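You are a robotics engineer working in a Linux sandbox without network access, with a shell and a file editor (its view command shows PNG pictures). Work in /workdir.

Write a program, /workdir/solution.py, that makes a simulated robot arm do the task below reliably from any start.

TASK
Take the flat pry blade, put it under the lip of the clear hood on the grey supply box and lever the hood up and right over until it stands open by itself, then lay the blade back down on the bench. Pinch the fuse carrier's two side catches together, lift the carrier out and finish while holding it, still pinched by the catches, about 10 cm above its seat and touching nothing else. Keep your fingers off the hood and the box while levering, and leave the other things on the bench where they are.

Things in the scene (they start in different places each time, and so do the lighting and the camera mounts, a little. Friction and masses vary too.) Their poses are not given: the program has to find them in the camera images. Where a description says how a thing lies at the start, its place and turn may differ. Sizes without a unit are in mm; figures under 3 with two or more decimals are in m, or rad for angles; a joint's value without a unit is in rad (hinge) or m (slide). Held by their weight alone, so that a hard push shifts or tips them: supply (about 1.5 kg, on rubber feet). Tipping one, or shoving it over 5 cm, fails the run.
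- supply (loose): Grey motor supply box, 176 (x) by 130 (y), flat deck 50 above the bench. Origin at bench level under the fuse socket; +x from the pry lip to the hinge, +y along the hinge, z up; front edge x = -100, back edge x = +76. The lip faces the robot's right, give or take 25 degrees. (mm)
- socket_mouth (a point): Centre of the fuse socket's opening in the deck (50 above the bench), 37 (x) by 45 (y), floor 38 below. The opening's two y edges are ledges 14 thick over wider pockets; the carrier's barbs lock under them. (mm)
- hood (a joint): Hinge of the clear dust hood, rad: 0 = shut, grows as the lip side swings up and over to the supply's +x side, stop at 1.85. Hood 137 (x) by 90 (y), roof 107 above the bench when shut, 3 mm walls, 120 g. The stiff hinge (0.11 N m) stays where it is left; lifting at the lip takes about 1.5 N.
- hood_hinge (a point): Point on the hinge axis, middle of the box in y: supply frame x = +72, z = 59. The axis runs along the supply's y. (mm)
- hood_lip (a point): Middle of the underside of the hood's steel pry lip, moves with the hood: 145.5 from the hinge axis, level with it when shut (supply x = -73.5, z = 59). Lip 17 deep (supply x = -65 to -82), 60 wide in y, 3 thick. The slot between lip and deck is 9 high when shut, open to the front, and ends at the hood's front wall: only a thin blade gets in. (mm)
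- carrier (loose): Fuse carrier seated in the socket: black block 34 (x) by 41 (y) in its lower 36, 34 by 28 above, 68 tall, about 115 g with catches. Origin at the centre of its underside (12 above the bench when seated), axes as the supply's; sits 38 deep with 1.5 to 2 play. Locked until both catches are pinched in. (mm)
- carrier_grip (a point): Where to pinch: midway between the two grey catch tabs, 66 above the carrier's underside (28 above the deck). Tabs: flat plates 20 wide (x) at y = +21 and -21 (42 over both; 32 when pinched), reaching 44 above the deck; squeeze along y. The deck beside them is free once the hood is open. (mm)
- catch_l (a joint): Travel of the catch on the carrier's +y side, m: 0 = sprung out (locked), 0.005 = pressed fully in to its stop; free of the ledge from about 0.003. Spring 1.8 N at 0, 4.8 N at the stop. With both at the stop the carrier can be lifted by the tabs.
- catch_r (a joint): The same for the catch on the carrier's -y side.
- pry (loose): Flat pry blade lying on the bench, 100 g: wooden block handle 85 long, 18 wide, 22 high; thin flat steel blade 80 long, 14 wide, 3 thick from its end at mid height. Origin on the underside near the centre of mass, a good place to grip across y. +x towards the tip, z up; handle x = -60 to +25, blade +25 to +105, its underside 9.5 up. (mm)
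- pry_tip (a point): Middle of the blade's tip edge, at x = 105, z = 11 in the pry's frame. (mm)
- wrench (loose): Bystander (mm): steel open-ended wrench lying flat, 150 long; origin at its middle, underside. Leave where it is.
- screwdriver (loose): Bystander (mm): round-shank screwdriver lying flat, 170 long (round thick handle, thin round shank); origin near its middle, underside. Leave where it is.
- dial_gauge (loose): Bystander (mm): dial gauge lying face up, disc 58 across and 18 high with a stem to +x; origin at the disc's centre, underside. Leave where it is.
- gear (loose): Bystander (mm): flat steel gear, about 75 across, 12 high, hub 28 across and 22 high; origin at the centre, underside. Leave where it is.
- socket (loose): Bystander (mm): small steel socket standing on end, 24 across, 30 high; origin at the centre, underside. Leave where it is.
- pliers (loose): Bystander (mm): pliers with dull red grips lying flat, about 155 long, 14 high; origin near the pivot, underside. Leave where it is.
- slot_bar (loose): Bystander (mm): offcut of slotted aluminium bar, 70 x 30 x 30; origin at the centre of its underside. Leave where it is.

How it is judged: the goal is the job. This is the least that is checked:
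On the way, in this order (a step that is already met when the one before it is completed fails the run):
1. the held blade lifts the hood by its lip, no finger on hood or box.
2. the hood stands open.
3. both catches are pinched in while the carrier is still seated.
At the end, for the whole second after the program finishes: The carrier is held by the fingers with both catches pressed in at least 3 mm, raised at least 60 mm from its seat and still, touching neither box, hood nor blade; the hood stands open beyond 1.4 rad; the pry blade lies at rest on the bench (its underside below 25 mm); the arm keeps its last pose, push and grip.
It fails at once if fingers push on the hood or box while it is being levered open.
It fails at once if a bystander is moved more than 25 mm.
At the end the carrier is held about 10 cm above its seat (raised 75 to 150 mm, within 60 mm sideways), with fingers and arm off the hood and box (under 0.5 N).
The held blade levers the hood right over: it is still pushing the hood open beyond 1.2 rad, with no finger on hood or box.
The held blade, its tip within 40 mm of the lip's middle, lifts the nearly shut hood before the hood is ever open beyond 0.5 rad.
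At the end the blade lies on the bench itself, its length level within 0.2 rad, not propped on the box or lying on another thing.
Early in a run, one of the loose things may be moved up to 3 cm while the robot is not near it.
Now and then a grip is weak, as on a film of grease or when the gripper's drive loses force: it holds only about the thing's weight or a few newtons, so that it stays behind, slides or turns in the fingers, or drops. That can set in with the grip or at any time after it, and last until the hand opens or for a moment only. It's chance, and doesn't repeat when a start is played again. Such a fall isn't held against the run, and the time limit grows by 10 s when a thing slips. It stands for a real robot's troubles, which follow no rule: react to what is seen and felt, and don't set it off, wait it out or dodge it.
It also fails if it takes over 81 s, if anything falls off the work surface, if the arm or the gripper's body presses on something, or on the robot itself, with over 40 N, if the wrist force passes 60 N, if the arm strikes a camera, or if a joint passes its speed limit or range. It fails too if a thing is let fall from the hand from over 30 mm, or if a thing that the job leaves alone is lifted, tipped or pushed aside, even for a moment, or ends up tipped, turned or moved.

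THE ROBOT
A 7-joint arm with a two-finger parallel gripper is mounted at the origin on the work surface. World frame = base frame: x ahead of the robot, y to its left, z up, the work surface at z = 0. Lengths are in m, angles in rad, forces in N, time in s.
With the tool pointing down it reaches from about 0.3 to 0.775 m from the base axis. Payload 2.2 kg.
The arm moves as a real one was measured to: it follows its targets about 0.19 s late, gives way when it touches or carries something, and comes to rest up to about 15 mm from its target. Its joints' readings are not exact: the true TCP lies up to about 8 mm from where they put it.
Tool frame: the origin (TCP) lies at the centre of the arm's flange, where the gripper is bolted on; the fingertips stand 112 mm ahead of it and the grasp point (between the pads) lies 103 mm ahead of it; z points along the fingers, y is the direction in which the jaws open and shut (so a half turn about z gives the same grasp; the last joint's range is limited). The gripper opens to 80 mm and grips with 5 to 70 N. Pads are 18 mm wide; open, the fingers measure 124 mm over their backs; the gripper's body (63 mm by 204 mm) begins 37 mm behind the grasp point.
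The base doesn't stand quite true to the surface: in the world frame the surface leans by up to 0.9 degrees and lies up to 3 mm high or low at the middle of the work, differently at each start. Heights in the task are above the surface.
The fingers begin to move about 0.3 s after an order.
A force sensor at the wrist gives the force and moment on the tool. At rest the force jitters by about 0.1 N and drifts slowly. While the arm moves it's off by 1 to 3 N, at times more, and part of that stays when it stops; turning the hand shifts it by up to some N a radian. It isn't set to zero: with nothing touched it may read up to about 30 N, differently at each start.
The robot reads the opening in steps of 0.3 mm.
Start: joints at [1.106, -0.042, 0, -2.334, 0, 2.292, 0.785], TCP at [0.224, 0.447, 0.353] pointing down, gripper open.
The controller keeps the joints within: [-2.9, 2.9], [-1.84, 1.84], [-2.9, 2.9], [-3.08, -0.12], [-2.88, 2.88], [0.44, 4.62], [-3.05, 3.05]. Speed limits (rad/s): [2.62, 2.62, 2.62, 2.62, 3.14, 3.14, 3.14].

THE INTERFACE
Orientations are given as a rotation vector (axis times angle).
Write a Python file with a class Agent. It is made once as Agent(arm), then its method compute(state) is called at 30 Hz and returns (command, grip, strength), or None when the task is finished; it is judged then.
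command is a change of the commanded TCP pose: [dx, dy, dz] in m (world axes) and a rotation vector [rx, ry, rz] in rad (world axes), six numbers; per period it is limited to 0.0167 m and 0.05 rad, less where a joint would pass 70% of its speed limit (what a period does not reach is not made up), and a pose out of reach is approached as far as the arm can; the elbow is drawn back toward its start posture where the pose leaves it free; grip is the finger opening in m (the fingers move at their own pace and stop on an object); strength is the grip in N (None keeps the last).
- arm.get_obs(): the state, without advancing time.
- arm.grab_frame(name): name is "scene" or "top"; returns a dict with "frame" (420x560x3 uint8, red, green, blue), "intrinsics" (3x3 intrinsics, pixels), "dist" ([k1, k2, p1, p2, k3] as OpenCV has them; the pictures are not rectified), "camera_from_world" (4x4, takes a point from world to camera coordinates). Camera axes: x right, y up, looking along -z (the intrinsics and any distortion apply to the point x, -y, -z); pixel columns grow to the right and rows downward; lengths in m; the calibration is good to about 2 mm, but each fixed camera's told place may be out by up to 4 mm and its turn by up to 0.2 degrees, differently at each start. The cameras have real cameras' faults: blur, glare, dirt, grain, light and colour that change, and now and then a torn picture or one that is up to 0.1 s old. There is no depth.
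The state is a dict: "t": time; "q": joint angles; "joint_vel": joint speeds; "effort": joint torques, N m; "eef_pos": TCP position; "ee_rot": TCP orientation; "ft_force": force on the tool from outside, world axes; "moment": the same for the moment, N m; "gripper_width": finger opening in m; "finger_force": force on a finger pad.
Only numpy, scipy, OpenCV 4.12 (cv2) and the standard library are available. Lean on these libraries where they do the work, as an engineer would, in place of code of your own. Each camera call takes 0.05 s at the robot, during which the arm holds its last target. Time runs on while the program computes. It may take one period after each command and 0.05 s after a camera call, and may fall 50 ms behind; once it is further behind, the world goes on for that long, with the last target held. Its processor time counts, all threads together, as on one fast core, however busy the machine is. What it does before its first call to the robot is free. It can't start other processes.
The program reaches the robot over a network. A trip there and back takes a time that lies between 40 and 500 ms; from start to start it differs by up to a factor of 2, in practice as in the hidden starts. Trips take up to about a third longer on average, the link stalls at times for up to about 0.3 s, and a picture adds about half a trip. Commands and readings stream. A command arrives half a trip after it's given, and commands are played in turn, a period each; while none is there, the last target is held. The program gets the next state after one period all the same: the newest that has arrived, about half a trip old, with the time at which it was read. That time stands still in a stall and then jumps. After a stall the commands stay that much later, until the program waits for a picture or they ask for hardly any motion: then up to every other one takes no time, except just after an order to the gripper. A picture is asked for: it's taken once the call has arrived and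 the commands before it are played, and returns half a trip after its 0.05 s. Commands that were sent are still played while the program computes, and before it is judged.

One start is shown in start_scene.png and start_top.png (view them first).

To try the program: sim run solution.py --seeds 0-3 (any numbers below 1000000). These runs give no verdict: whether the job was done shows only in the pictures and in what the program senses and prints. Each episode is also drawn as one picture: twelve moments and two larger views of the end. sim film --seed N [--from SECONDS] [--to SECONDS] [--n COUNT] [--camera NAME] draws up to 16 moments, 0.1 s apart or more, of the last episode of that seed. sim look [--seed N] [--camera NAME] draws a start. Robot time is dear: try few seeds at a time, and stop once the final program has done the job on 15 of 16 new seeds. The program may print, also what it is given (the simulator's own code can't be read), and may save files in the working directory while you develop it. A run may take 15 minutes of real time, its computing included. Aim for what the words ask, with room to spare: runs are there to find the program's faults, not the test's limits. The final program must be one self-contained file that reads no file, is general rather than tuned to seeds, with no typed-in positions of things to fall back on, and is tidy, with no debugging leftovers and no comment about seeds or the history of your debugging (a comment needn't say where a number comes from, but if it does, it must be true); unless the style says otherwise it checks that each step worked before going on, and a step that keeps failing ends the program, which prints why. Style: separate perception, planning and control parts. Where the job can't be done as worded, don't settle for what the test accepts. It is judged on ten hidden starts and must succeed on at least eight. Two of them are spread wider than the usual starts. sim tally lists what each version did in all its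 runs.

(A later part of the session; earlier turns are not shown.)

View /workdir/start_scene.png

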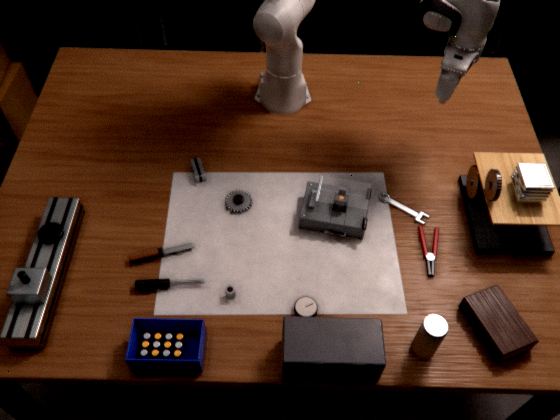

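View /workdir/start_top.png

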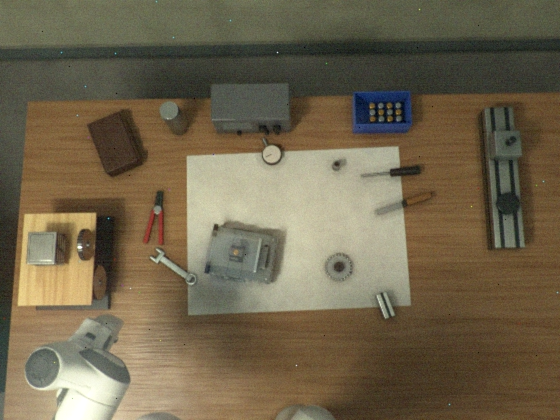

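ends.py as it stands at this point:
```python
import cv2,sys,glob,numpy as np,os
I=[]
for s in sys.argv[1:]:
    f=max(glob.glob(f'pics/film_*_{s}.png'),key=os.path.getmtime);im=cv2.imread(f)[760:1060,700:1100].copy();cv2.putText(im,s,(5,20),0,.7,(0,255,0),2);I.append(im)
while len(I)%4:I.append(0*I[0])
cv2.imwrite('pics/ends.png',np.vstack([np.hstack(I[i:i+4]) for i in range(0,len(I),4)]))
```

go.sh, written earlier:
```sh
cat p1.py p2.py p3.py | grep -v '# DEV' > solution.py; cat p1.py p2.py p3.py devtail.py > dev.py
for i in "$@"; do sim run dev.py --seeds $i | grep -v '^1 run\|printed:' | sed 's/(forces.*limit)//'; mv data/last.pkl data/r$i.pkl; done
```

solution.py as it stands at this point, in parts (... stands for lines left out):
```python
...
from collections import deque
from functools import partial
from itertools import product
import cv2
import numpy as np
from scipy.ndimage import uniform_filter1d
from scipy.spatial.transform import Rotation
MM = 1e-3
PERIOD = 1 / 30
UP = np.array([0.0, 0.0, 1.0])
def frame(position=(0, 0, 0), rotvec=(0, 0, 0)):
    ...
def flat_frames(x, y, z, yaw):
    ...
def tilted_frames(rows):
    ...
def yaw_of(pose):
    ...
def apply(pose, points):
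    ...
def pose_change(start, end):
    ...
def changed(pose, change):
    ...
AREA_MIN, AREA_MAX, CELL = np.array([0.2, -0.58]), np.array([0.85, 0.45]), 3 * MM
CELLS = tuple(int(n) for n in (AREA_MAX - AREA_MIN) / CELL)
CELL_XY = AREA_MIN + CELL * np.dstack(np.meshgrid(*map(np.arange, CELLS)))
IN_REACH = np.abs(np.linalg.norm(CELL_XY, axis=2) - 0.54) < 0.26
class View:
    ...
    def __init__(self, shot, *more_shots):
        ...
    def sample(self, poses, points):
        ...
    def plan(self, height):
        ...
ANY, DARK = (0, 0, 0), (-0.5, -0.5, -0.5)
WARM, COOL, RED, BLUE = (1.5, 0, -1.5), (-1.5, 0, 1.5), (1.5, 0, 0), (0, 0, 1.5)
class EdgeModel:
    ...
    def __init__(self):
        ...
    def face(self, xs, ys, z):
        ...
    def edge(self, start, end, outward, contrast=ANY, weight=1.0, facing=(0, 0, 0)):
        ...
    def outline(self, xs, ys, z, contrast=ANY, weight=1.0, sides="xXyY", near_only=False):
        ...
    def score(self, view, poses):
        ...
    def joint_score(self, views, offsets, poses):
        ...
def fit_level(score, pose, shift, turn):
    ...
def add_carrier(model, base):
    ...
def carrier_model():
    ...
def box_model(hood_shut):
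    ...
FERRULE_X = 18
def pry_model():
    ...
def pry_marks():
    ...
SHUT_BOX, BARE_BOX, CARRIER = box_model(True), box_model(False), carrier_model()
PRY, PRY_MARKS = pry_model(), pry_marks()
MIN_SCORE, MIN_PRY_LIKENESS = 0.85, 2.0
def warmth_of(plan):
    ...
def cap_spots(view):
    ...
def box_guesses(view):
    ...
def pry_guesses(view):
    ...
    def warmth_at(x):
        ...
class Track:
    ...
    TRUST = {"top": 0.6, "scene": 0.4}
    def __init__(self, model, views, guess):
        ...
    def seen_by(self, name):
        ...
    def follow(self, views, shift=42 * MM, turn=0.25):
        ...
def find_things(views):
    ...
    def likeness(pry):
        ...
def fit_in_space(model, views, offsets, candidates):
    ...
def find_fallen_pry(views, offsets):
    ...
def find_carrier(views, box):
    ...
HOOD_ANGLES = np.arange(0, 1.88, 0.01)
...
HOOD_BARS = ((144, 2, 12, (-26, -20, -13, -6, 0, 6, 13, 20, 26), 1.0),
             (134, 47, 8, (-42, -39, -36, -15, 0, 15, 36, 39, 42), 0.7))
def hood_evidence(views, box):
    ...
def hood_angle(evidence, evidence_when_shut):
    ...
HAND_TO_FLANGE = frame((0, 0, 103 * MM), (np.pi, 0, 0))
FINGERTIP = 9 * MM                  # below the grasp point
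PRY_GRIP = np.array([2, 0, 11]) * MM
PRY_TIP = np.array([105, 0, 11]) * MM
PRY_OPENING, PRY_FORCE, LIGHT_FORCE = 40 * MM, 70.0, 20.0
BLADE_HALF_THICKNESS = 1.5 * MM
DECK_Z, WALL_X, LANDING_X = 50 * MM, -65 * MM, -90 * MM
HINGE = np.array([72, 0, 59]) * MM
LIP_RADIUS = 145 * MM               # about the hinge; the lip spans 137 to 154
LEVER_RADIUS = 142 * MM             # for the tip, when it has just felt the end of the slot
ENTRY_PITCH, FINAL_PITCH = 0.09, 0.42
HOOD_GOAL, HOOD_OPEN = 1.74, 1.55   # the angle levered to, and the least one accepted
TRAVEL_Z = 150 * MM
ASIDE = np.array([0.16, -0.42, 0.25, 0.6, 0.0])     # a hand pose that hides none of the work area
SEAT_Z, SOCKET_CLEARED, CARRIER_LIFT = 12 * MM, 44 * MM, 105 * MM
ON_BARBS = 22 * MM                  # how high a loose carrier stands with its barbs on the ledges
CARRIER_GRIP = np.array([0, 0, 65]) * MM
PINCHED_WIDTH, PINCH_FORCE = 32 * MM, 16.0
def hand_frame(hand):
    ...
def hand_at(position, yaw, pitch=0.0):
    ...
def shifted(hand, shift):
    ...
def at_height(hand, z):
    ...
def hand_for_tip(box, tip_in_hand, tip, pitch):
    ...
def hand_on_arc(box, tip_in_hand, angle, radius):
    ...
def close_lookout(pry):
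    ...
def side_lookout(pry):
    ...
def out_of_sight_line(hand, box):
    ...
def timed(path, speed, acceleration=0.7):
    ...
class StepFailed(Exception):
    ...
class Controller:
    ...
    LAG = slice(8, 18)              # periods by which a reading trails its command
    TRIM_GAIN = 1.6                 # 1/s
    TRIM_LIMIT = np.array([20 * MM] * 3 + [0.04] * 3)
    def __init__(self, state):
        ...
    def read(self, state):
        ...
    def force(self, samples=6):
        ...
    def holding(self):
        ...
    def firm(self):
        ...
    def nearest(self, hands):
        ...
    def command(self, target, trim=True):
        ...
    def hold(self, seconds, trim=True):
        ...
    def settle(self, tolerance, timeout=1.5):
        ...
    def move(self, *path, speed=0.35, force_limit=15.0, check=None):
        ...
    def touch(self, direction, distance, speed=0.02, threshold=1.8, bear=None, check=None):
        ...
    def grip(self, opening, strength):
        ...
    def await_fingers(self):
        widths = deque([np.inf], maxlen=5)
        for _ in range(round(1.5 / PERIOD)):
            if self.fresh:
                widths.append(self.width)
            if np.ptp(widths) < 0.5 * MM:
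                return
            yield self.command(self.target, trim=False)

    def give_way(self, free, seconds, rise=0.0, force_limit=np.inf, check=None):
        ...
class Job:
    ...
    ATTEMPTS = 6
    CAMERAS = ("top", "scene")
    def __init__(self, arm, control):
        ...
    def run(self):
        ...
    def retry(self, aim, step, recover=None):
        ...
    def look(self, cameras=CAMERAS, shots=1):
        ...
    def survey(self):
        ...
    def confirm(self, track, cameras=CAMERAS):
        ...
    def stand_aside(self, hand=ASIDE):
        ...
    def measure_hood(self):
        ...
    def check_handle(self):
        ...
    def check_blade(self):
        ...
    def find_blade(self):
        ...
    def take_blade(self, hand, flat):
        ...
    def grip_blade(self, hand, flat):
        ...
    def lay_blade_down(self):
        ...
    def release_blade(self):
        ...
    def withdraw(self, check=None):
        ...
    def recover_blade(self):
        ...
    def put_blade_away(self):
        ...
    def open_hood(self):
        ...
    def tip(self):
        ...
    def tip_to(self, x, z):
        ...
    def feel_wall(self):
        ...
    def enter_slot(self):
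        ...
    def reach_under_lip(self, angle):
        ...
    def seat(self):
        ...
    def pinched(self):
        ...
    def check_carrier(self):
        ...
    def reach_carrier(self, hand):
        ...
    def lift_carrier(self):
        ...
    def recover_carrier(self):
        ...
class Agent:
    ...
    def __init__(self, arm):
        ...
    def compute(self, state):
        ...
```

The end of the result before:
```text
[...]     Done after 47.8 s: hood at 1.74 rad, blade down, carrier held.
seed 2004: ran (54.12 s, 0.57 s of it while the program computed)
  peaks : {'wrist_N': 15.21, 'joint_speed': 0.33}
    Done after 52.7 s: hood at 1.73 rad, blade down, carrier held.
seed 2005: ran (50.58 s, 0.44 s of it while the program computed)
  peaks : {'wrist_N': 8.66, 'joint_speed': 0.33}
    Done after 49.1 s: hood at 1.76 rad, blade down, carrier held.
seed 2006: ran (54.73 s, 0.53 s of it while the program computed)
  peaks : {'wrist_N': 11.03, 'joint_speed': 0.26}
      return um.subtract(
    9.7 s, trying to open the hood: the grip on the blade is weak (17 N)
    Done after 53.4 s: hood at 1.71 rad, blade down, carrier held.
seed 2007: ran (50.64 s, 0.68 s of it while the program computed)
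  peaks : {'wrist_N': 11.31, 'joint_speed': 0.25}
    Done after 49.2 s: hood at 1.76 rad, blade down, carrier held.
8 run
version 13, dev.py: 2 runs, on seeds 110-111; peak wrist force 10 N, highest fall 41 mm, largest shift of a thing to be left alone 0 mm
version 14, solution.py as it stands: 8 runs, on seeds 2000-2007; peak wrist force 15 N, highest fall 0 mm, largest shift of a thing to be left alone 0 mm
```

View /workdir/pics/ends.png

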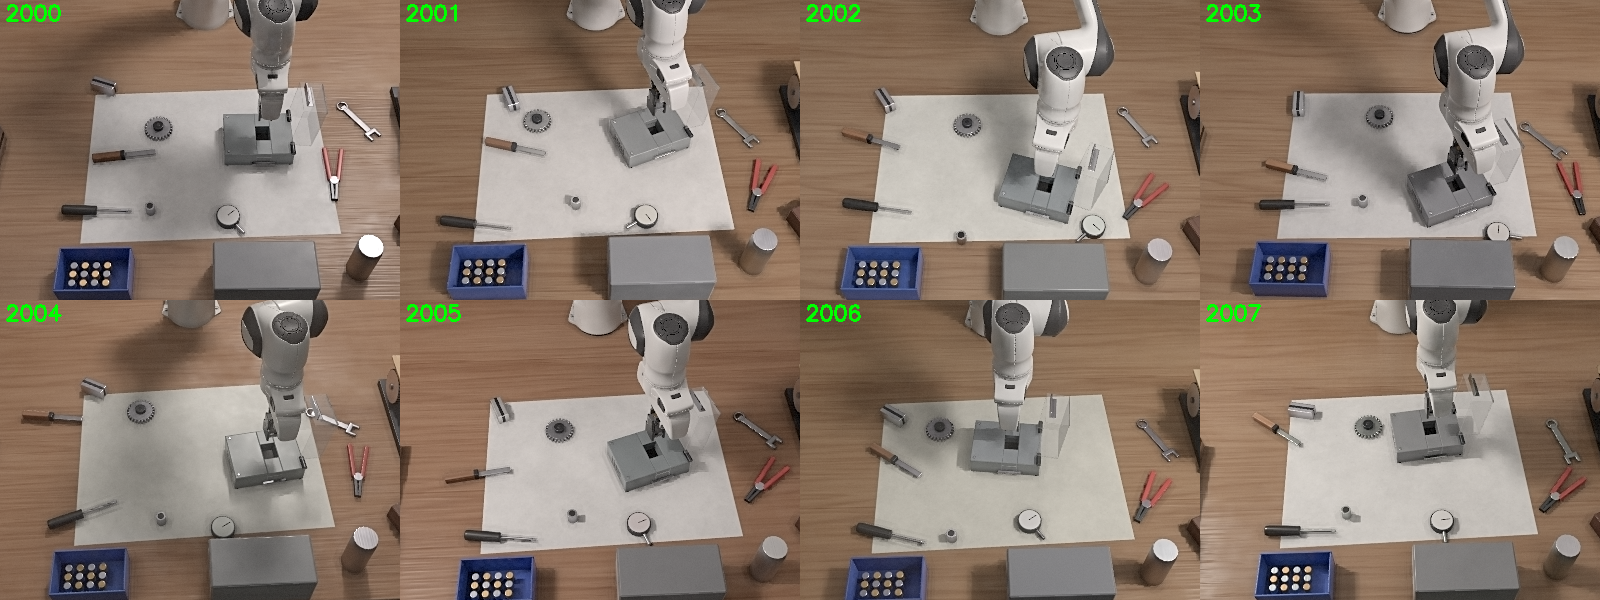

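```bash
cd /workdir; python3 - <<'E'
s=open('p3.py').read()
s=s.replace("deque([np.inf], maxlen=5)","deque(maxlen=5)").replace("if np.ptp(widths) <","if len(widths) == widths.maxlen and np.ptp(widths) <")
open('p3.py','w').write(s)
E
sh go.sh; sed -n '1,/- planning/p' solution.py; sed -n '645,722p' solution.py
```

```text
"""Lever the supply's hood open with the pry blade, lay the blade down, and lift the fuse carrier out.

Perception fits edge models of the things to both cameras' pictures. Planning turns their poses
into hand poses and paths. Control follows those and feels for contacts. The job at the end strings
the steps together; it finds the slot under the lip by touch, as the cameras are too coarse for it.
"""
from collections import deque
from functools import partial
from itertools import product

import cv2
import numpy as np
from scipy.ndimage import uniform_filter1d
from scipy.spatial.transform import Rotation

MM = 1e-3
PERIOD = 1 / 30
UP = np.array([0.0, 0.0, 1.0])


def frame(position=(0, 0, 0), rotvec=(0, 0, 0)):
    """4x4 pose from a position and a rotation vector."""
    pose = np.eye(4)
    pose[:3, :3] = Rotation.from_rotvec(rotvec).as_matrix()
    pose[:3, 3] = position
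    return pose


def flat_frames(x, y, z, yaw):
    """Stack of 4x4 poses of things that lie level."""
    x, y, z, yaw = (a.ravel() for a in np.broadcast_arrays(x, y, z, yaw))
    poses = np.tile(np.eye(4), (len(x), 1, 1))
    poses[:, 0, 0] = poses[:, 1, 1] = np.cos(yaw)
    poses[:, 1, 0], poses[:, 0, 1] = np.sin(yaw), -np.sin(yaw)
    poses[:, :3, 3] = np.column_stack([x, y, z])
    return poses


def tilted_frames(rows):
    """Stack of 4x4 poses from rows of (x, y, z, yaw, pitch)."""
    poses = flat_frames(*rows[:, :3].T, 0)
    poses[:, :3, :3] = Rotation.from_euler("ZY", rows[:, 3:]).as_matrix()
    return poses


def yaw_of(pose):
    return np.arctan2(pose[1, 0], pose[0, 0])


def apply(pose, points):
    return np.asarray(points) @ pose[:3, :3].T + pose[:3, 3]


def pose_change(start, end):
    """Shift and rotation vector, in world axes, that take one pose to another."""
    turn = Rotation.from_matrix(end[:3, :3] @ start[:3, :3].T)
    return np.concatenate([end[:3, 3] - start[:3, 3], turn.as_rotvec()])


def changed(pose, change):
    result = frame(pose[:3, 3] + change[:3], change[3:])
    result[:3, :3] = result[:3, :3] @ pose[:3, :3]
    return result


# ---------------------------------------------------------------- perception

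# The grid on which things are searched for.
AREA_MIN, AREA_MAX, CELL = np.array([0.2, -0.58]), np.array([0.85, 0.45]), 3 * MM
CELLS = tuple(int(n) for n in (AREA_MAX - AREA_MIN) / CELL)
CELL_XY = AREA_MIN + CELL * np.dstack(np.meshgrid(*map(np.arange, CELLS)))
IN_REACH = np.abs(np.linalg.norm(CELL_XY, axis=2) - 0.54) < 0.26


class View:
    """One camera's picture (the median of its shots), undistorted and as log colour."""

    def __init__(self, shot, *more_shots):
        image = np.median([s["frame"] for s in (shot, *more_shots)], axis=0) if more_shots else shot["frame"]
        image = cv2.undistort(np.float32(image), shot["intrinsics"], shot["dist"])
        self.image = cv2.GaussianBlur(np.log(image + 20), (0, 0), 0.6)
        extrinsics = shot["camera_from_world"]
        self.projection = shot["intrinsics"] @ np.diag([1, -1, -1]) @ extrinsics[:3]
        self.eye = np.linalg.inv(extrinsics)[:3, 3]

    def sample(self, poses, points):
        """Colours at a model's points, for each of a stack of poses."""
        points = np.float32(np.column_stack([points, np.ones(len(points))]))
        u, v, w = np.float32(self.projection @ poses).transpose(1, 0, 2) @ points.T
        return cv2.remap(self.image, u / w, v / w, cv2.INTER_LINEAR, borderMode=cv2.BORDER_REPLICATE)

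    def plan(self, height):
        """The work area seen from straight above; columns are x and rows are y."""
        to_world = np.array([[CELL, 0, AREA_MIN[0]], [0, CELL, AREA_MIN[1]], [0, 0, height], [0, 0, 1]])
        return cv2.warpPerspective(self.image, self.projection @ to_world, CELLS,
                                   flags=cv2.INTER_LINEAR | cv2.WARP_INVERSE_MAP,
                                   borderMode=cv2.BORDER_REPLICATE)


# What the inside of an edge looks like against its outside, as weights on log (R, G, B).
ANY, DARK = (0, 0, 0), (-0.5, -0.5, -0.5)
WARM, COOL, RED, BLUE = (1.5, 0, -1.5), (-1.5, 0, 1.5), (1.5, 0, 0), (0, 0, 1.5)


class EdgeModel:
    """A thing's level edges, each sampled as pairs of points just inside and just outside."""

    def __init__(self):
        self.pairs = np.zeros((0, 13))
        self.faces = []

    def face(self, xs, ys, z):
        """Add a level rectangle (mm) of one even colour."""
        self.faces.append(np.array([(x, y, z) for x in np.linspace(*xs, 6) for y in np.linspace(*ys, 3)]) * MM)

    def edge(self, start, end, outward, contrast=ANY, weight=1.0, facing=(0, 0, 0)):
        """Add an edge (mm) that is seen only from the side that `facing` points to."""
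        count = max(2, round(np.linalg.norm(np.subtract(end, start)) / 7))
        reach = 2.5 * np.array(outward)
        rows = [[*(p - reach) * MM, *(p + reach) * MM, *contrast, *facing, weight]
                for p in np.linspace(start, end, 2 * count + 1)[1::2]]
        self.pairs = np.vstack([self.pairs, rows])

    def outline(self, xs, ys, z, contrast=ANY, weight=1.0, sides="xXyY", near_only=False):
        """Add sides of a rectangle (x: low x, X: high x); `near_only` keeps those facing the camera."""
        (x0, x1), (y0, y1) = xs, ys
        edges = {"x": ((x0, y0, z), (x0, y1, z), (-1, 0, 0)), "X": ((x1, y0, z), (x1, y1, z), (1, 0, 0)),
                 "y": ((x0, y0, z), (x1, y0, z), (0, -1, 0)), "Y": ((x0, y1, z), (x1, y1, z), (0, 1, 0))}
        for start, end, outward in (edges[side] for side in sides):
            self.edge(start, end, outward, contrast, weight, outward if near_only else (0, 0, 0))

    def score(self, view, poses):
        """Mean edge contrast for each pose; about 0 on a blank background."""
        eye = apply(np.linalg.inv(poses[len(poses) // 2]), view.eye)
        facing = self.pairs[:, 9:12]
        pairs = self.pairs[~facing.any(axis=1) | (facing @ eye > 0.2 * np.linalg.norm(eye))]
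        step = view.sample(poses, pairs[:, 0:3]) - view.sample(poses, pairs[:, 3:6])
        contrast = np.where(pairs[:, 6:9].any(axis=1),
                            np.einsum("pnc,nc->pn", step, np.float32(pairs[:, 6:9])),
                            np.sqrt(np.einsum("pnc,pnc->pn", step, step)))
        scores = np.arcsinh(contrast / 0.08) @ pairs[:, 12] / pairs[:, 12].sum()
        for points in self.faces:
            spread = np.sqrt(view.sample(poses, points).var(axis=1).sum(axis=1))
            scores -= 0.35 * np.arcsinh(spread / 0.08)
        return scores

    def joint_score(self, views, offsets, poses):
        """The mean score over several views, each of which sees things shifted by its offset."""
        return np.mean([self.score(view, frame(offsets[name]) @ poses) for name, view in views.items()], axis=0)


def fit_level(score, pose, shift, turn):
    """The level pose within about `shift` and `turn` of `pose` that scores best, and its score."""
    for i in range(3):
        steps = np.linspace(-1, 1, 5 if i else 2 * int(np.ceil(shift / CELL)) + 1)
        turns = np.linspace(-1, 1, 5 if i else 2 * int(np.ceil(turn / 0.05)) + 1)
        dx, dy, dyaw = np.meshgrid(steps * shift, steps * shift, turns * turn)
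        poses = flat_frames(pose[0, 3] + dx, pose[1, 3] + dy, pose[2, 3], yaw_of(pose) + dyaw)
        scores = score(poses)
        pose = poses[scores.argmax()]
        shift, turn = shift * 0.7 * (steps[1] - steps[0]), turn * 0.7 * (turns[1] - turns[0])
    return pose, scores.max()


def add_carrier(model, base):
    model.outline((-17, 17), (-14, 14), base + 68, DARK, 1.0, "xX")         # block
    model.outline((-6, 6), (-6, 6), base + 69, WARM, 2.5)                   # orange cap
    return model


def carrier_model():
    model = add_carrier(EdgeModel(), 0)
    model.outline((-17, 17), (-14, 14), 68, ANY, 0.5, "yY")
    model.outline((-10, 10), (-21, 21), 82, ANY, 1.0, "yY")                 # tabs
    return model


def box_model(hood_shut):
    model = EdgeModel()
    model.outline((-100, 76), (-65, 65), 50)                                # deck
    model.outline((-100, 76), (-65, 65), 3, DARK, 0.5, near_only=True)
    for ys in ((-65, -35), (35, 65)):                                       # hinge knuckles
        model.outline((66, 78), ys, 59, DARK, 1.5, "xX")
    if hood_shut:
        model.outline((-82, -65), (-30, 30), 62, ANY, 1.0, "xyY")           # lip
        model.outline((-65, -57), (-45, 45), 108, ANY, 1.0, "xX")           # trim on the roof
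    return add_carrier(model, 12)


FERRULE_X = 18


def pry_model():
    model = EdgeModel()
    model.outline((-60, 25), (-9, 9), 22, ANY, 1.0, "yY")                   # handle
    model.outline((-60, 25), (-9, 9), 22, ANY, 2.0, "x")
    model.outline((-60, 12), (-9, 9), 0, WARM, 0.7, "yY", near_only=True)
    model.outline((-60, 12), (-9, 9), 22, RED, 1.0, "yY", near_only=True)
    model.face((-54, 6), (-5.5, 5.5), 22)
    model.outline((-60, 12), (-9, 9), 22, WARM, 2.0, "X")                   # ferrule
    model.outline((-60, 12), (-9, 9), 22, RED, 4.0, "X")
    model.outline((12, 25), (-9, 9), 22, DARK, 1.5, "yY")
    model.outline((12, 25), (-7, 7), 17, DARK, 3.0, "X")
    model.outline((25, 105), (-7, 7), 12, ANY, 1.0, "yY")                   # blade
    model.outline((25, 105), (-7, 7), 12, COOL, 0.5, "yY")
    model.outline((25, 105), (-7, 7), 12, BLUE, 0.4, "yY")
    model.outline((25, 105), (-7, 7), 12, ANY, 1.5, "X")
    model.face((33, 99), (-3.5, 3.5), 12)
    return model


def pry_marks():
    """The edges that tell the blade from another strip of steel lying on the wooden bench."""
    model = EdgeModel()
    model.outline((-60, 0), (-9, 9), 22, ANY, 1.0, "xyY")
    model.outline((12, 25), (-7, 7), 17, DARK, 2.0, "X")
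    model.outline((25, 105), (-7, 7), 12, ANY, 2.0, "X")
    model.outline((-60, 12), (-9, 9), 22, WARM, 3.0, "X")
    model.outline((-60, 12), (-9, 9), 22, RED, 3.0, "X")
    model.face((-54, 6), (-5.5, 5.5), 22)
    return model


SHUT_BOX, BARE_BOX, CARRIER = box_model(True), box_model(False), carrier_model()
PRY, PRY_MARKS = pry_model(), pry_marks()
MIN_SCORE, MIN_PRY_LIKENESS = 0.85, 2.0


def warmth_of(plan):
    """Red over blue, scaled so that grey things are near 0 and wood is near 1."""
    warmth = plan[..., 0] - plan[..., 2]
    grey, wood = np.percentile(warmth[::4, ::4], [15, 75])
    return (warmth - np.float32(grey)) / np.float32(wood - grey)


def cap_spots(view):
    """Places of orange spots that have grey all round them, as the carrier's cap has."""
    warmth = cv2.blur(warmth_of(view.plan(81 * MM)), (3, 3))
    spots = warmth - cv2.dilate(warmth, cv2.circle(np.zeros((13, 13), np.uint8), (6, 6), 6, 1))
    peaks = (spots == cv2.dilate(spots, np.ones((9, 9)))) & IN_REACH
    return CELL_XY[peaks][np.argsort(-spots[peaks])[:8]]


def box_guesses(view):
    """The best poses of the box around those spots, with its lip towards the robot's right."""
    guesses = []
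    for xy in cap_spots(view):
        poses = flat_frames(*xy, 0, np.radians(np.arange(36, 145, 2)))
        scores = SHUT_BOX.score(view, poses)
        guesses.append((scores.max(), poses[scores.argmax()]))
    return [pose for _, pose in sorted(guesses, key=lambda g: -g[0])[:2]]


def pry_guesses(view):
    """The best of the poses where a dark spot has wood on one side and steel on the other."""
    plan = view.plan(17 * MM)
    warmth = np.clip(warmth_of(plan), 0, 1.2)
    darkness = cv2.morphologyEx(plan[..., 0], cv2.MORPH_BLACKHAT, np.ones((9, 9))) * IN_REACH
    rows, cols = np.unravel_index(np.argsort(-darkness, axis=None)[:4000], darkness.shape)
    yaws = np.radians(np.arange(0, 360, 4, dtype=np.float32))

    def warmth_at(x):
        x = (x - FERRULE_X) * MM / CELL
        return cv2.remap(warmth, np.float32(cols[:, None]) + x * np.cos(yaws),
                         np.float32(rows[:, None]) + x * np.sin(yaws), cv2.INTER_NEAREST)

    wood = np.minimum.reduce([warmth_at(x) for x in (-50, -25, 3)])
    steel = np.maximum.reduce([warmth_at(x) for x in (35, 65, 95)])
    spot, turn = np.nonzero((wood > 0.45) & (wood - steel > 0.25))
    if not len(spot):
        return []
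    keep = np.argsort((steel - wood)[spot, turn])[:15000]
    poses = flat_frames(*CELL_XY[rows[spot[keep]], cols[spot[keep]]].T, 0, yaws[turn[keep]])
    poses = poses @ frame((-FERRULE_X * MM, 0, 0))
    poses = poses[np.argsort(-PRY.score(view, poses))]
    guesses = []
    while len(poses) and len(guesses) < 4:
        guesses.append(poses[0])
        poses = poses[np.linalg.norm(poses[:, :2, 3] - poses[0, :2, 3], axis=1) > 40 * MM]
    return guesses


class Track:
    """A level thing's pose, fused from the cameras, and each camera's offset from that pose."""

    TRUST = {"top": 0.6, "scene": 0.4}

    def __init__(self, model, views, guess):
        poses, scores = zip(*(fit_level(partial(model.score, view), guess, 21 * MM, 0.1)
                              for view in views.values()))
        weights = [self.TRUST[name] * max(score, 0.01) for name, score in zip(views, scores)]
        changes = [[*local[:3, 3], yaw_of(local)] for local in np.linalg.inv(guess) @ poses]
        self.model = model
        self.pose = guess @ flat_frames(*np.average(changes, axis=0, weights=weights))[0]
        self.offsets = {name: (pose - self.pose)[:3, 3] for name, pose in zip(views, poses)}
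        self.scores = dict(zip(views, scores))
        self.score = np.mean(scores)

    def seen_by(self, name):
        return frame(self.offsets[name]) @ self.pose

    def follow(self, views, shift=42 * MM, turn=0.25):
        """Find the thing near its last pose; how far it has moved, or None if it is not there."""
        pose, score = fit_level(partial(self.model.joint_score, views, self.offsets), self.pose, shift, turn)
        if score < max(0.55 * np.mean([self.scores[name] for name in views]), 0.45):
            return None
        before, self.pose = self.pose, pose
        return np.linalg.norm((pose - before)[:3, 3])


def find_things(views):
    """Tracks of the box and of the blade, or None unless both are clearly seen."""
    def likeness(pry):
        return pry.score + PRY_MARKS.joint_score(views, pry.offsets, pry.pose[None])[0]

    boxes = [Track(SHUT_BOX, views, guess) for view in views.values() for guess in box_guesses(view)]
    prys = [Track(PRY, views, guess) for view in views.values() for guess in pry_guesses(view)]
    if not (boxes and prys):
        return None
    box, pry = max(boxes, key=lambda track: track.score), max(prys, key=likeness)
    for name, offset in box.offsets.items():        # the box measures the cameras' errors better
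        pry.offsets[name] = np.clip(pry.offsets[name], offset - 5 * MM, offset + 5 * MM)
    return (box, pry) if box.score > MIN_SCORE and likeness(pry) > MIN_PRY_LIKENESS else None


def fit_in_space(model, views, offsets, candidates):
    """Refine the best of some (x, y, z, yaw, pitch) rows against all views; its score and row."""
    steps = np.array(list(product((-1, 0, 1), repeat=5))) * [3 * MM, 3 * MM, 3 * MM, 0.04, 0.05]
    for scale in (1, 1, 1, 0.5, 0.5, 0.25, 0):
        scores = model.joint_score(views, offsets, tilted_frames(candidates))
        best = candidates[scores.argmax()]
        candidates = best + scale * steps
    return scores.max(), best


def find_fallen_pry(views, offsets):
    """(x, y, z, yaw, pitch) of a blade that may lie on or lean against something, or None."""
    rise, turn, pitch = (a.reshape(-1, 1) for a in np.meshgrid(
        np.arange(0, 112, 7) * MM, np.linspace(-0.36, 0.36, 13), np.linspace(-0.6, 0.6, 9)))
    fits = []
    for name, view in views.items():
        for guess in pry_guesses(view):
            ray = (view.eye - guess[:3, 3]) / view.eye[2]
            candidates = np.hstack([guess[:3, 3] - offsets[name] + rise * ray, yaw_of(guess) + turn, pitch])
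            score, row = fit_in_space(PRY, views, offsets, candidates)
            fits.append((score + PRY_MARKS.joint_score(views, offsets, tilted_frames(row[None]))[0], row))
    score, best = max(fits, key=lambda fit: fit[0], default=(0, None))
    return best if score > MIN_PRY_LIKENESS else None


def find_carrier(views, box):
    """(x, y, z, yaw, pitch) of a carrier that stands upright in or on the socket, or None."""
    fits = []
    for name, view in views.items():
        rise, turn = (a.reshape(-1, 1) for a in np.meshgrid(np.arange(0, 42, 3) * MM, np.linspace(-0.4, 0.4, 9)))
        for xy in cap_spots(view):
            if np.linalg.norm(xy - box.pose[:2, 3]) < 50 * MM:
                seat = np.array([*xy, 12 * MM])
                places = seat - box.offsets[name] + rise * (view.eye - seat) / view.eye[2]
                candidates = np.hstack([places, yaw_of(box.pose) + turn, 0 * turn])
                fits.append(fit_in_space(CARRIER, views, box.offsets, candidates))
    fits = [fit for fit in fits if np.linalg.norm(fit[1][:2] - box.pose[:2, 3]) < 30 * MM]
    score, best = max(fits, key=lambda fit: fit[0], default=(0, None))
    return best if score > MIN_SCORE else None


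HOOD_ANGLES = np.arange(0, 1.88, 0.01)
# Radius, rise, half width, places along y (all mm) and weight. The trim is sampled mostly beyond
# the lip's length, so that the lip cannot pass for it.
HOOD_BARS = ((144, 2, 12, (-26, -20, -13, -6, 0, 6, 13, 20, 26), 1.0),
             (134, 47, 8, (-42, -39, -36, -15, 0, 15, 36, 39, 42), 0.7))


def hood_evidence(views, box):
    """For each of HOOD_ANGLES, how clearly bars show where the hood's lip and trim would be."""
    cos, sin = np.cos(HOOD_ANGLES), np.sin(HOOD_ANGLES)
    evidence = 0
    for radius, rise, half_width, ys, weight in HOOD_BARS:
        bars = flat_frames((72 - radius * cos + rise * sin) * MM, 0, (59 + radius * sin + rise * cos) * MM, 0)
        grid = np.array(list(product(np.linspace(-half_width, half_width, 9), ys, [0]))) * MM
        for name, view in views.items():
            patch = view.sample(box.seen_by(name) @ bars, grid).reshape(len(bars), 9, len(ys), 3)
            patch = np.concatenate([patch, -patch], axis=3)         # light bars and dark bars
            flanks = np.maximum(patch[:, :2].min(axis=1), patch[:, -2:].min(axis=1))
            strength = np.percentile(patch[:, 2:-2] - flanks[:, None], 25, axis=2).max(axis=(1, 2))
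            evidence = evidence + weight * np.arcsinh(strength.clip(0) / 0.05)
    return uniform_filter1d(evidence, 7)


def hood_angle(evidence, evidence_when_shut):
    """The likeliest angle; only rough below 0.6 rad, where the bars move along the lines of sight."""
    clutter = evidence_when_shut * np.interp(HOOD_ANGLES, (0.5, 0.7), (0, 0.6))
    return HOOD_ANGLES[np.argmax(evidence - clutter)]


# ------------------------------------------------------------------ planning
    CAMERAS = ("top", "scene")

    def __init__(self, arm, control):
        self.arm, self.control = arm, control
        self.box = self.pry = None      # tracks, as the cameras see them
        self.evidence_when_shut = None
        self.bench_z = 0.0              # the bench's height as the fingertips felt it
        self.box_z = 0.0                # and its likely height at the box, nearer the middle
        self.felt_box = None            # the box's pose as the blade's tip felt it
        self.rest = None                # hand pose at which the blade was first picked up
        self.opening = PRY_OPENING      # round the handle; widened after a miss
        self.tip_in_hand = None
        self.held_width = None          # of the fingers, while they carry the blade
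        self.blade_lost = False         # it fell, and has to be searched for
        self.regrip = False             # it lies between the open fingers
        self.hood = None                # the hood's angle, once the blade has been under the lip
        self.in_socket = None           # hand pose at which the carrier was pinched

    def run(self):
        yield from self.retry("find the box and the blade", self.survey)
        yield from self.retry("open the hood", self.open_hood, self.recover_blade)
        yield from self.retry("lay the blade down", self.put_blade_away, self.recover_blade)
        yield from self.retry("lift the carrier", self.lift_carrier, self.recover_carrier)
        print(f"Done after {self.control.time:.1f} s: hood at {self.hood:.2f} rad, blade down, carrier held.")

    def retry(self, aim, step, recover=None):
        for attempt in range(self.ATTEMPTS):
            try:
                if attempt and recover:
                    yield from recover()
                yield from step()
                return
            except StepFailed as failure:
                print(f"{self.control.time:.1f} s, trying to {aim}: {failure}")
        raise StepFailed(f"could not {aim} in {self.ATTEMPTS} attempts")

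    # Looking

    def look(self, cameras=CAMERAS, shots=1):
        rounds = [[self.arm.grab_frame(name) for name in cameras] for _ in range(shots)]
        return {name: View(*frames) for name, frames in zip(cameras, zip(*rounds))}

    def survey(self):
        views = self.look(shots=3)
        things = find_things(views)
        yield from self.control.hold(PERIOD)
        if things is None:
            raise StepFailed("they are not clear in the pictures")
        self.box, self.pry = things
        self.evidence_when_shut = hood_evidence(views, self.box)

    def confirm(self, track, cameras=CAMERAS):
        """Update a track until two looks agree; False if the thing is not seen."""
        seen = False
        for _ in range(3):
            moved = track.follow(self.look(cameras))
            if moved is not None:
                seen = True
                if moved < 5 * MM:
                    break
        return seen

    def stand_aside(self, hand=ASIDE):
        """Take the empty hand up and out of the cameras' way."""
        control = self.control
        height = max(control.target[2], hand[2])
        yield from control.move(at_height(control.target, height), at_height(hand, max(height - 70 * MM, hand[2])),
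                                hand, speed=0.4)
        yield from control.hold(0.1)

    def measure_hood(self):
        for _ in range(2):
            views = self.look()
            moved = self.box.follow(views, 21 * MM, 0.15)
            if moved is not None and moved < 3 * MM:
                break
        self.hood = hood_angle(hood_evidence(views, self.box), self.evidence_when_shut)
```

```bash
cd /workdir; sed -i 's/Add an edge (mm) that is seen only from the side that `facing` points to\./Add an edge (mm); with `facing`, it counts only when seen from that side./' p1.py; sh go.sh; sim tally | tail -2
sim run solution.py --seeds 3000-3007 | sed 's/(forces.*limit)//' | grep -v 'printed:\|drawn'; python3 ends.py $(seq 3000 3007); sim tally | tail -1
```

View /workdir/pics/ends.png

```text
version 14, solution.py: 8 runs, on seeds 2000-2007; peak wrist force 15 N, highest fall 0 mm, largest shift of a thing to be left alone 0 mm
The program as it stands hasn't run.
seed 3000: ran (53.81 s, 0.57 s of it while the program computed)
  peaks : {'wrist_N': 12.44, 'joint_speed': 0.4}
    10.0 s, trying to open the hood: the grip on the blade is weak (31 N)
    Done after 52.4 s: hood at 1.71 rad, blade down, carrier held.
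seed 3001: ran (50.78 s, 0.45 s of it while the program computed)
  peaks : {'wrist_N': 14.35, 'joint_speed': 0.27}
    Done after 49.4 s: hood at 1.75 rad, blade down, carrier held.
seed 3002: ran (49.42 s, 0.72 s of it while the program computed)
  peaks : {'wrist_N': 16.96, 'joint_speed': 0.29}
    Done after 48.0 s: hood at 1.74 rad, blade down, carrier held.
seed 3003: ran (50.28 s, 0.42 s of it while the program computed)
  peaks : {'wrist_N': 18.85, 'joint_speed': 0.34}
    Done after 48.9 s: hood at 1.72 rad, blade down, carrier held.
seed 3004: ran (49.39 s, 0.46 s of it while the program computed)
  peaks : {'wrist_N': 11.68, 'joint_speed': 0.33}
    Done after 48.0 s: hood at 1.73 rad, blade down, carrier held.
seed 3005: ran (76.63 s, 0.62 s of it while the program computed)
  peaks : {'wrist_N': 8.35, 'joint_speed': 0.46}
    18.0 s, trying to open the hood: the grip on the blade is weak (22 N)
    31.7 s, trying to open the hood: the grip on the blade is weak (30 N)
    Done after 75.2 s: hood at 1.74 rad, blade down, carrier held.
seed 3006: ran (48.75 s, 0.65 s of it while the program computed)
  peaks : {'wrist_N': 14.11, 'joint_speed': 0.34}
    33.1 s, trying to lay the blade down: the bench was not felt under the blade
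    Done after 47.3 s: hood at 1.79 rad, blade down, carrier held.
seed 3007: ran (50.22 s, 0.54 s of it while the program computed)
  peaks : {'wrist_N': 11.2, 'joint_speed': 0.33}
    Done after 48.8 s: hood at 1.73 rad, blade down, carrier held.
8 run
version 15, solution.py as it stands: 8 runs, on seeds 3000-3007; peak wrist force 19 N, highest fall 0 mm, largest shift of a thing to be left alone 0 mm
```

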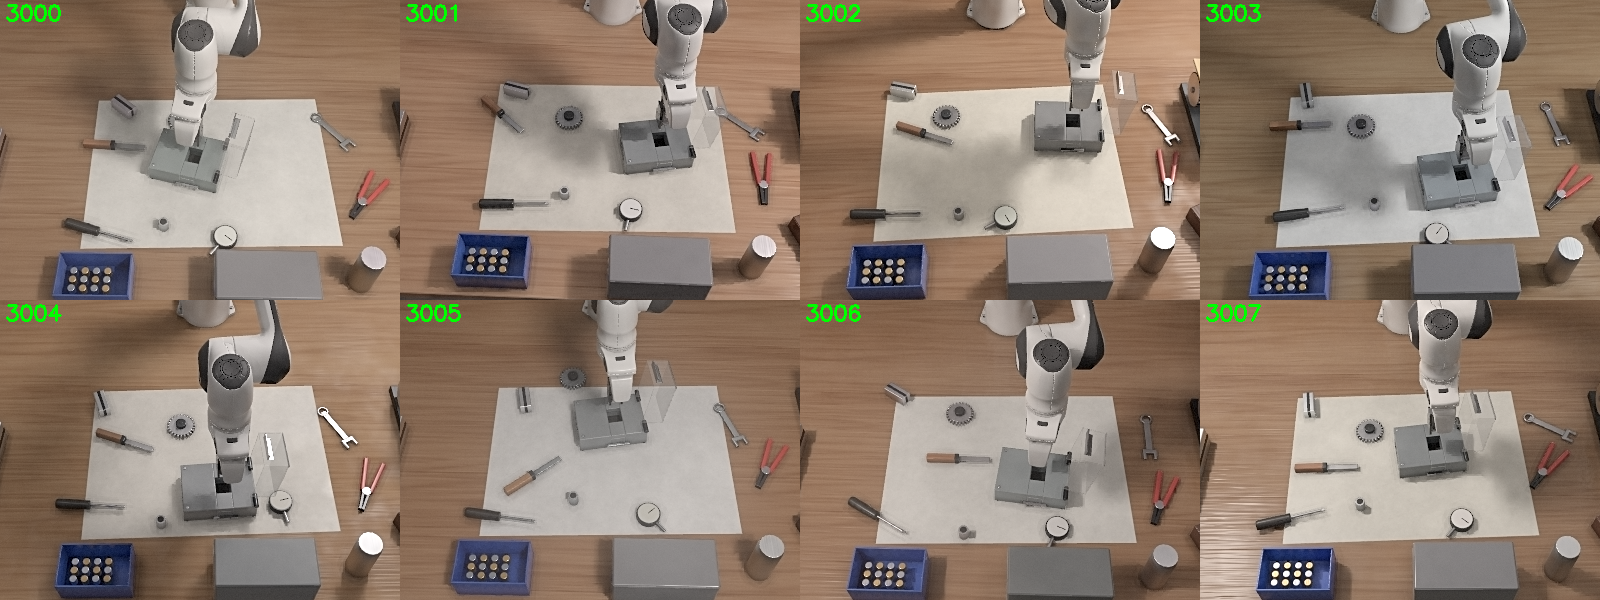

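```bash
cd /workdir; sim run solution.py --seeds 3008-3015 | sed 's/(forces.*limit)//' | grep -v 'printed:\|drawn'; python3 ends.py $(seq 3008 3015); sim tally | tail -1; a=$(sim film --seed 3003 --from 17 --to 36 --n 16 | grep -o '/workdir.*png'); cp $a pics/a.png
```

View /workdir/pics/ends.png

View /workdir/pics/a.png

```text
seed 3008: ran (48.05 s, 0.44 s of it while the program computed)
  peaks : {'wrist_N': 12.23, 'joint_speed': 0.28}
    Done after 46.6 s: hood at 1.73 rad, blade down, carrier held.
seed 3009: ran (48.38 s, 0.43 s of it while the program computed)
  peaks : {'wrist_N': 12.74, 'joint_speed': 0.32}
    Done after 47.0 s: hood at 1.74 rad, blade down, carrier held.
seed 3010: ran (49.23 s, 0.53 s of it while the program computed)
  peaks : {'wrist_N': 7.12, 'joint_speed': 0.42}
    Done after 47.9 s: hood at 1.71 rad, blade down, carrier held.
seed 3011: ran (54.58 s, 1.0 s of it while the program computed)
  peaks : {'wrist_N': 7.38, 'joint_speed': 0.31}
    Done after 53.0 s: hood at 1.73 rad, blade down, carrier held.
seed 3012: ran (63.86 s, 0.55 s of it while the program computed)
  peaks : {'wrist_N': 9.35, 'joint_speed': 0.4}
    15.5 s, trying to open the hood: the grip on the blade is weak (17 N)
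    Done after 62.5 s: hood at 1.72 rad, blade down, carrier held.
seed 3013: ran (63.5 s, 0.51 s of it while the program computed)
  peaks : {'wrist_N': 7.59, 'joint_speed': 0.38}
    11.4 s, trying to open the hood: the grip on the blade is weak (30 N)
    Done after 62.1 s: hood at 1.79 rad, blade down, carrier held.
seed 3014: ran (48.61 s, 0.57 s of it while the program computed)
  peaks : {'wrist_N': 8.54, 'joint_speed': 0.32}
    Done after 47.2 s: hood at 1.72 rad, blade down, carrier held.
seed 3015: ran (51.26 s, 1.02 s of it while the program computed)
  peaks : {'wrist_N': 10.13, 'joint_speed': 0.45}
    Done after 49.9 s: hood at 1.74 rad, blade down, carrier held.
8 run
version 15, solution.py as it stands: 16 runs, on seeds 3000-3015; peak wrist force 19 N, highest fall 0 mm, largest shift of a thing to be left alone 0 mm
```

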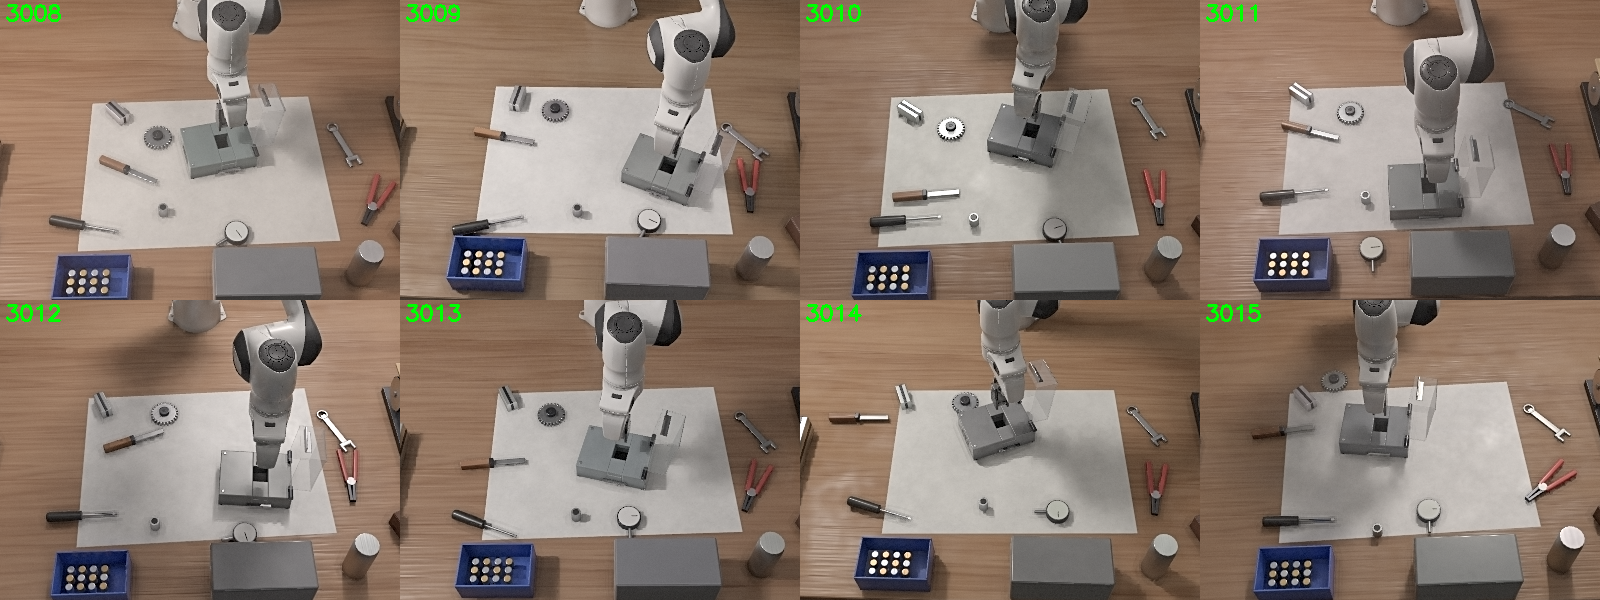

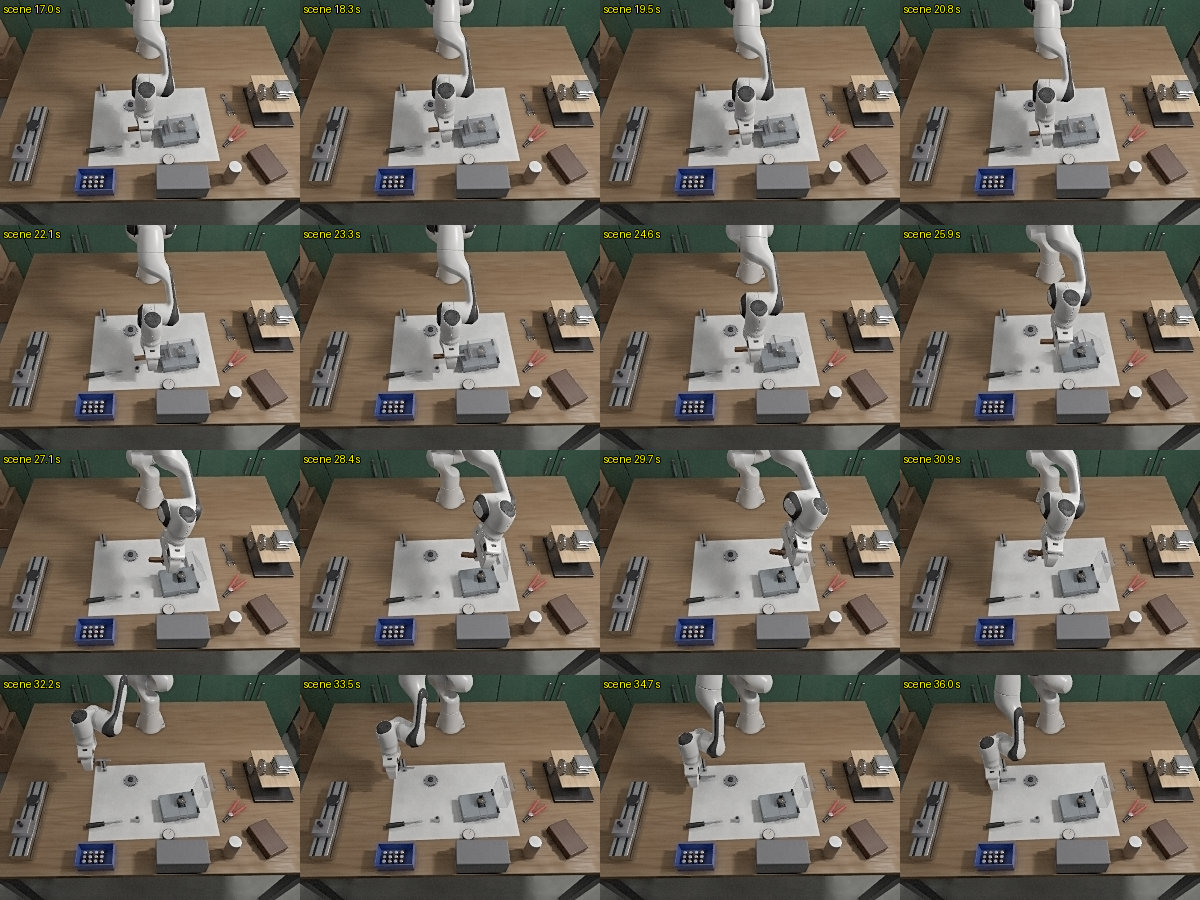

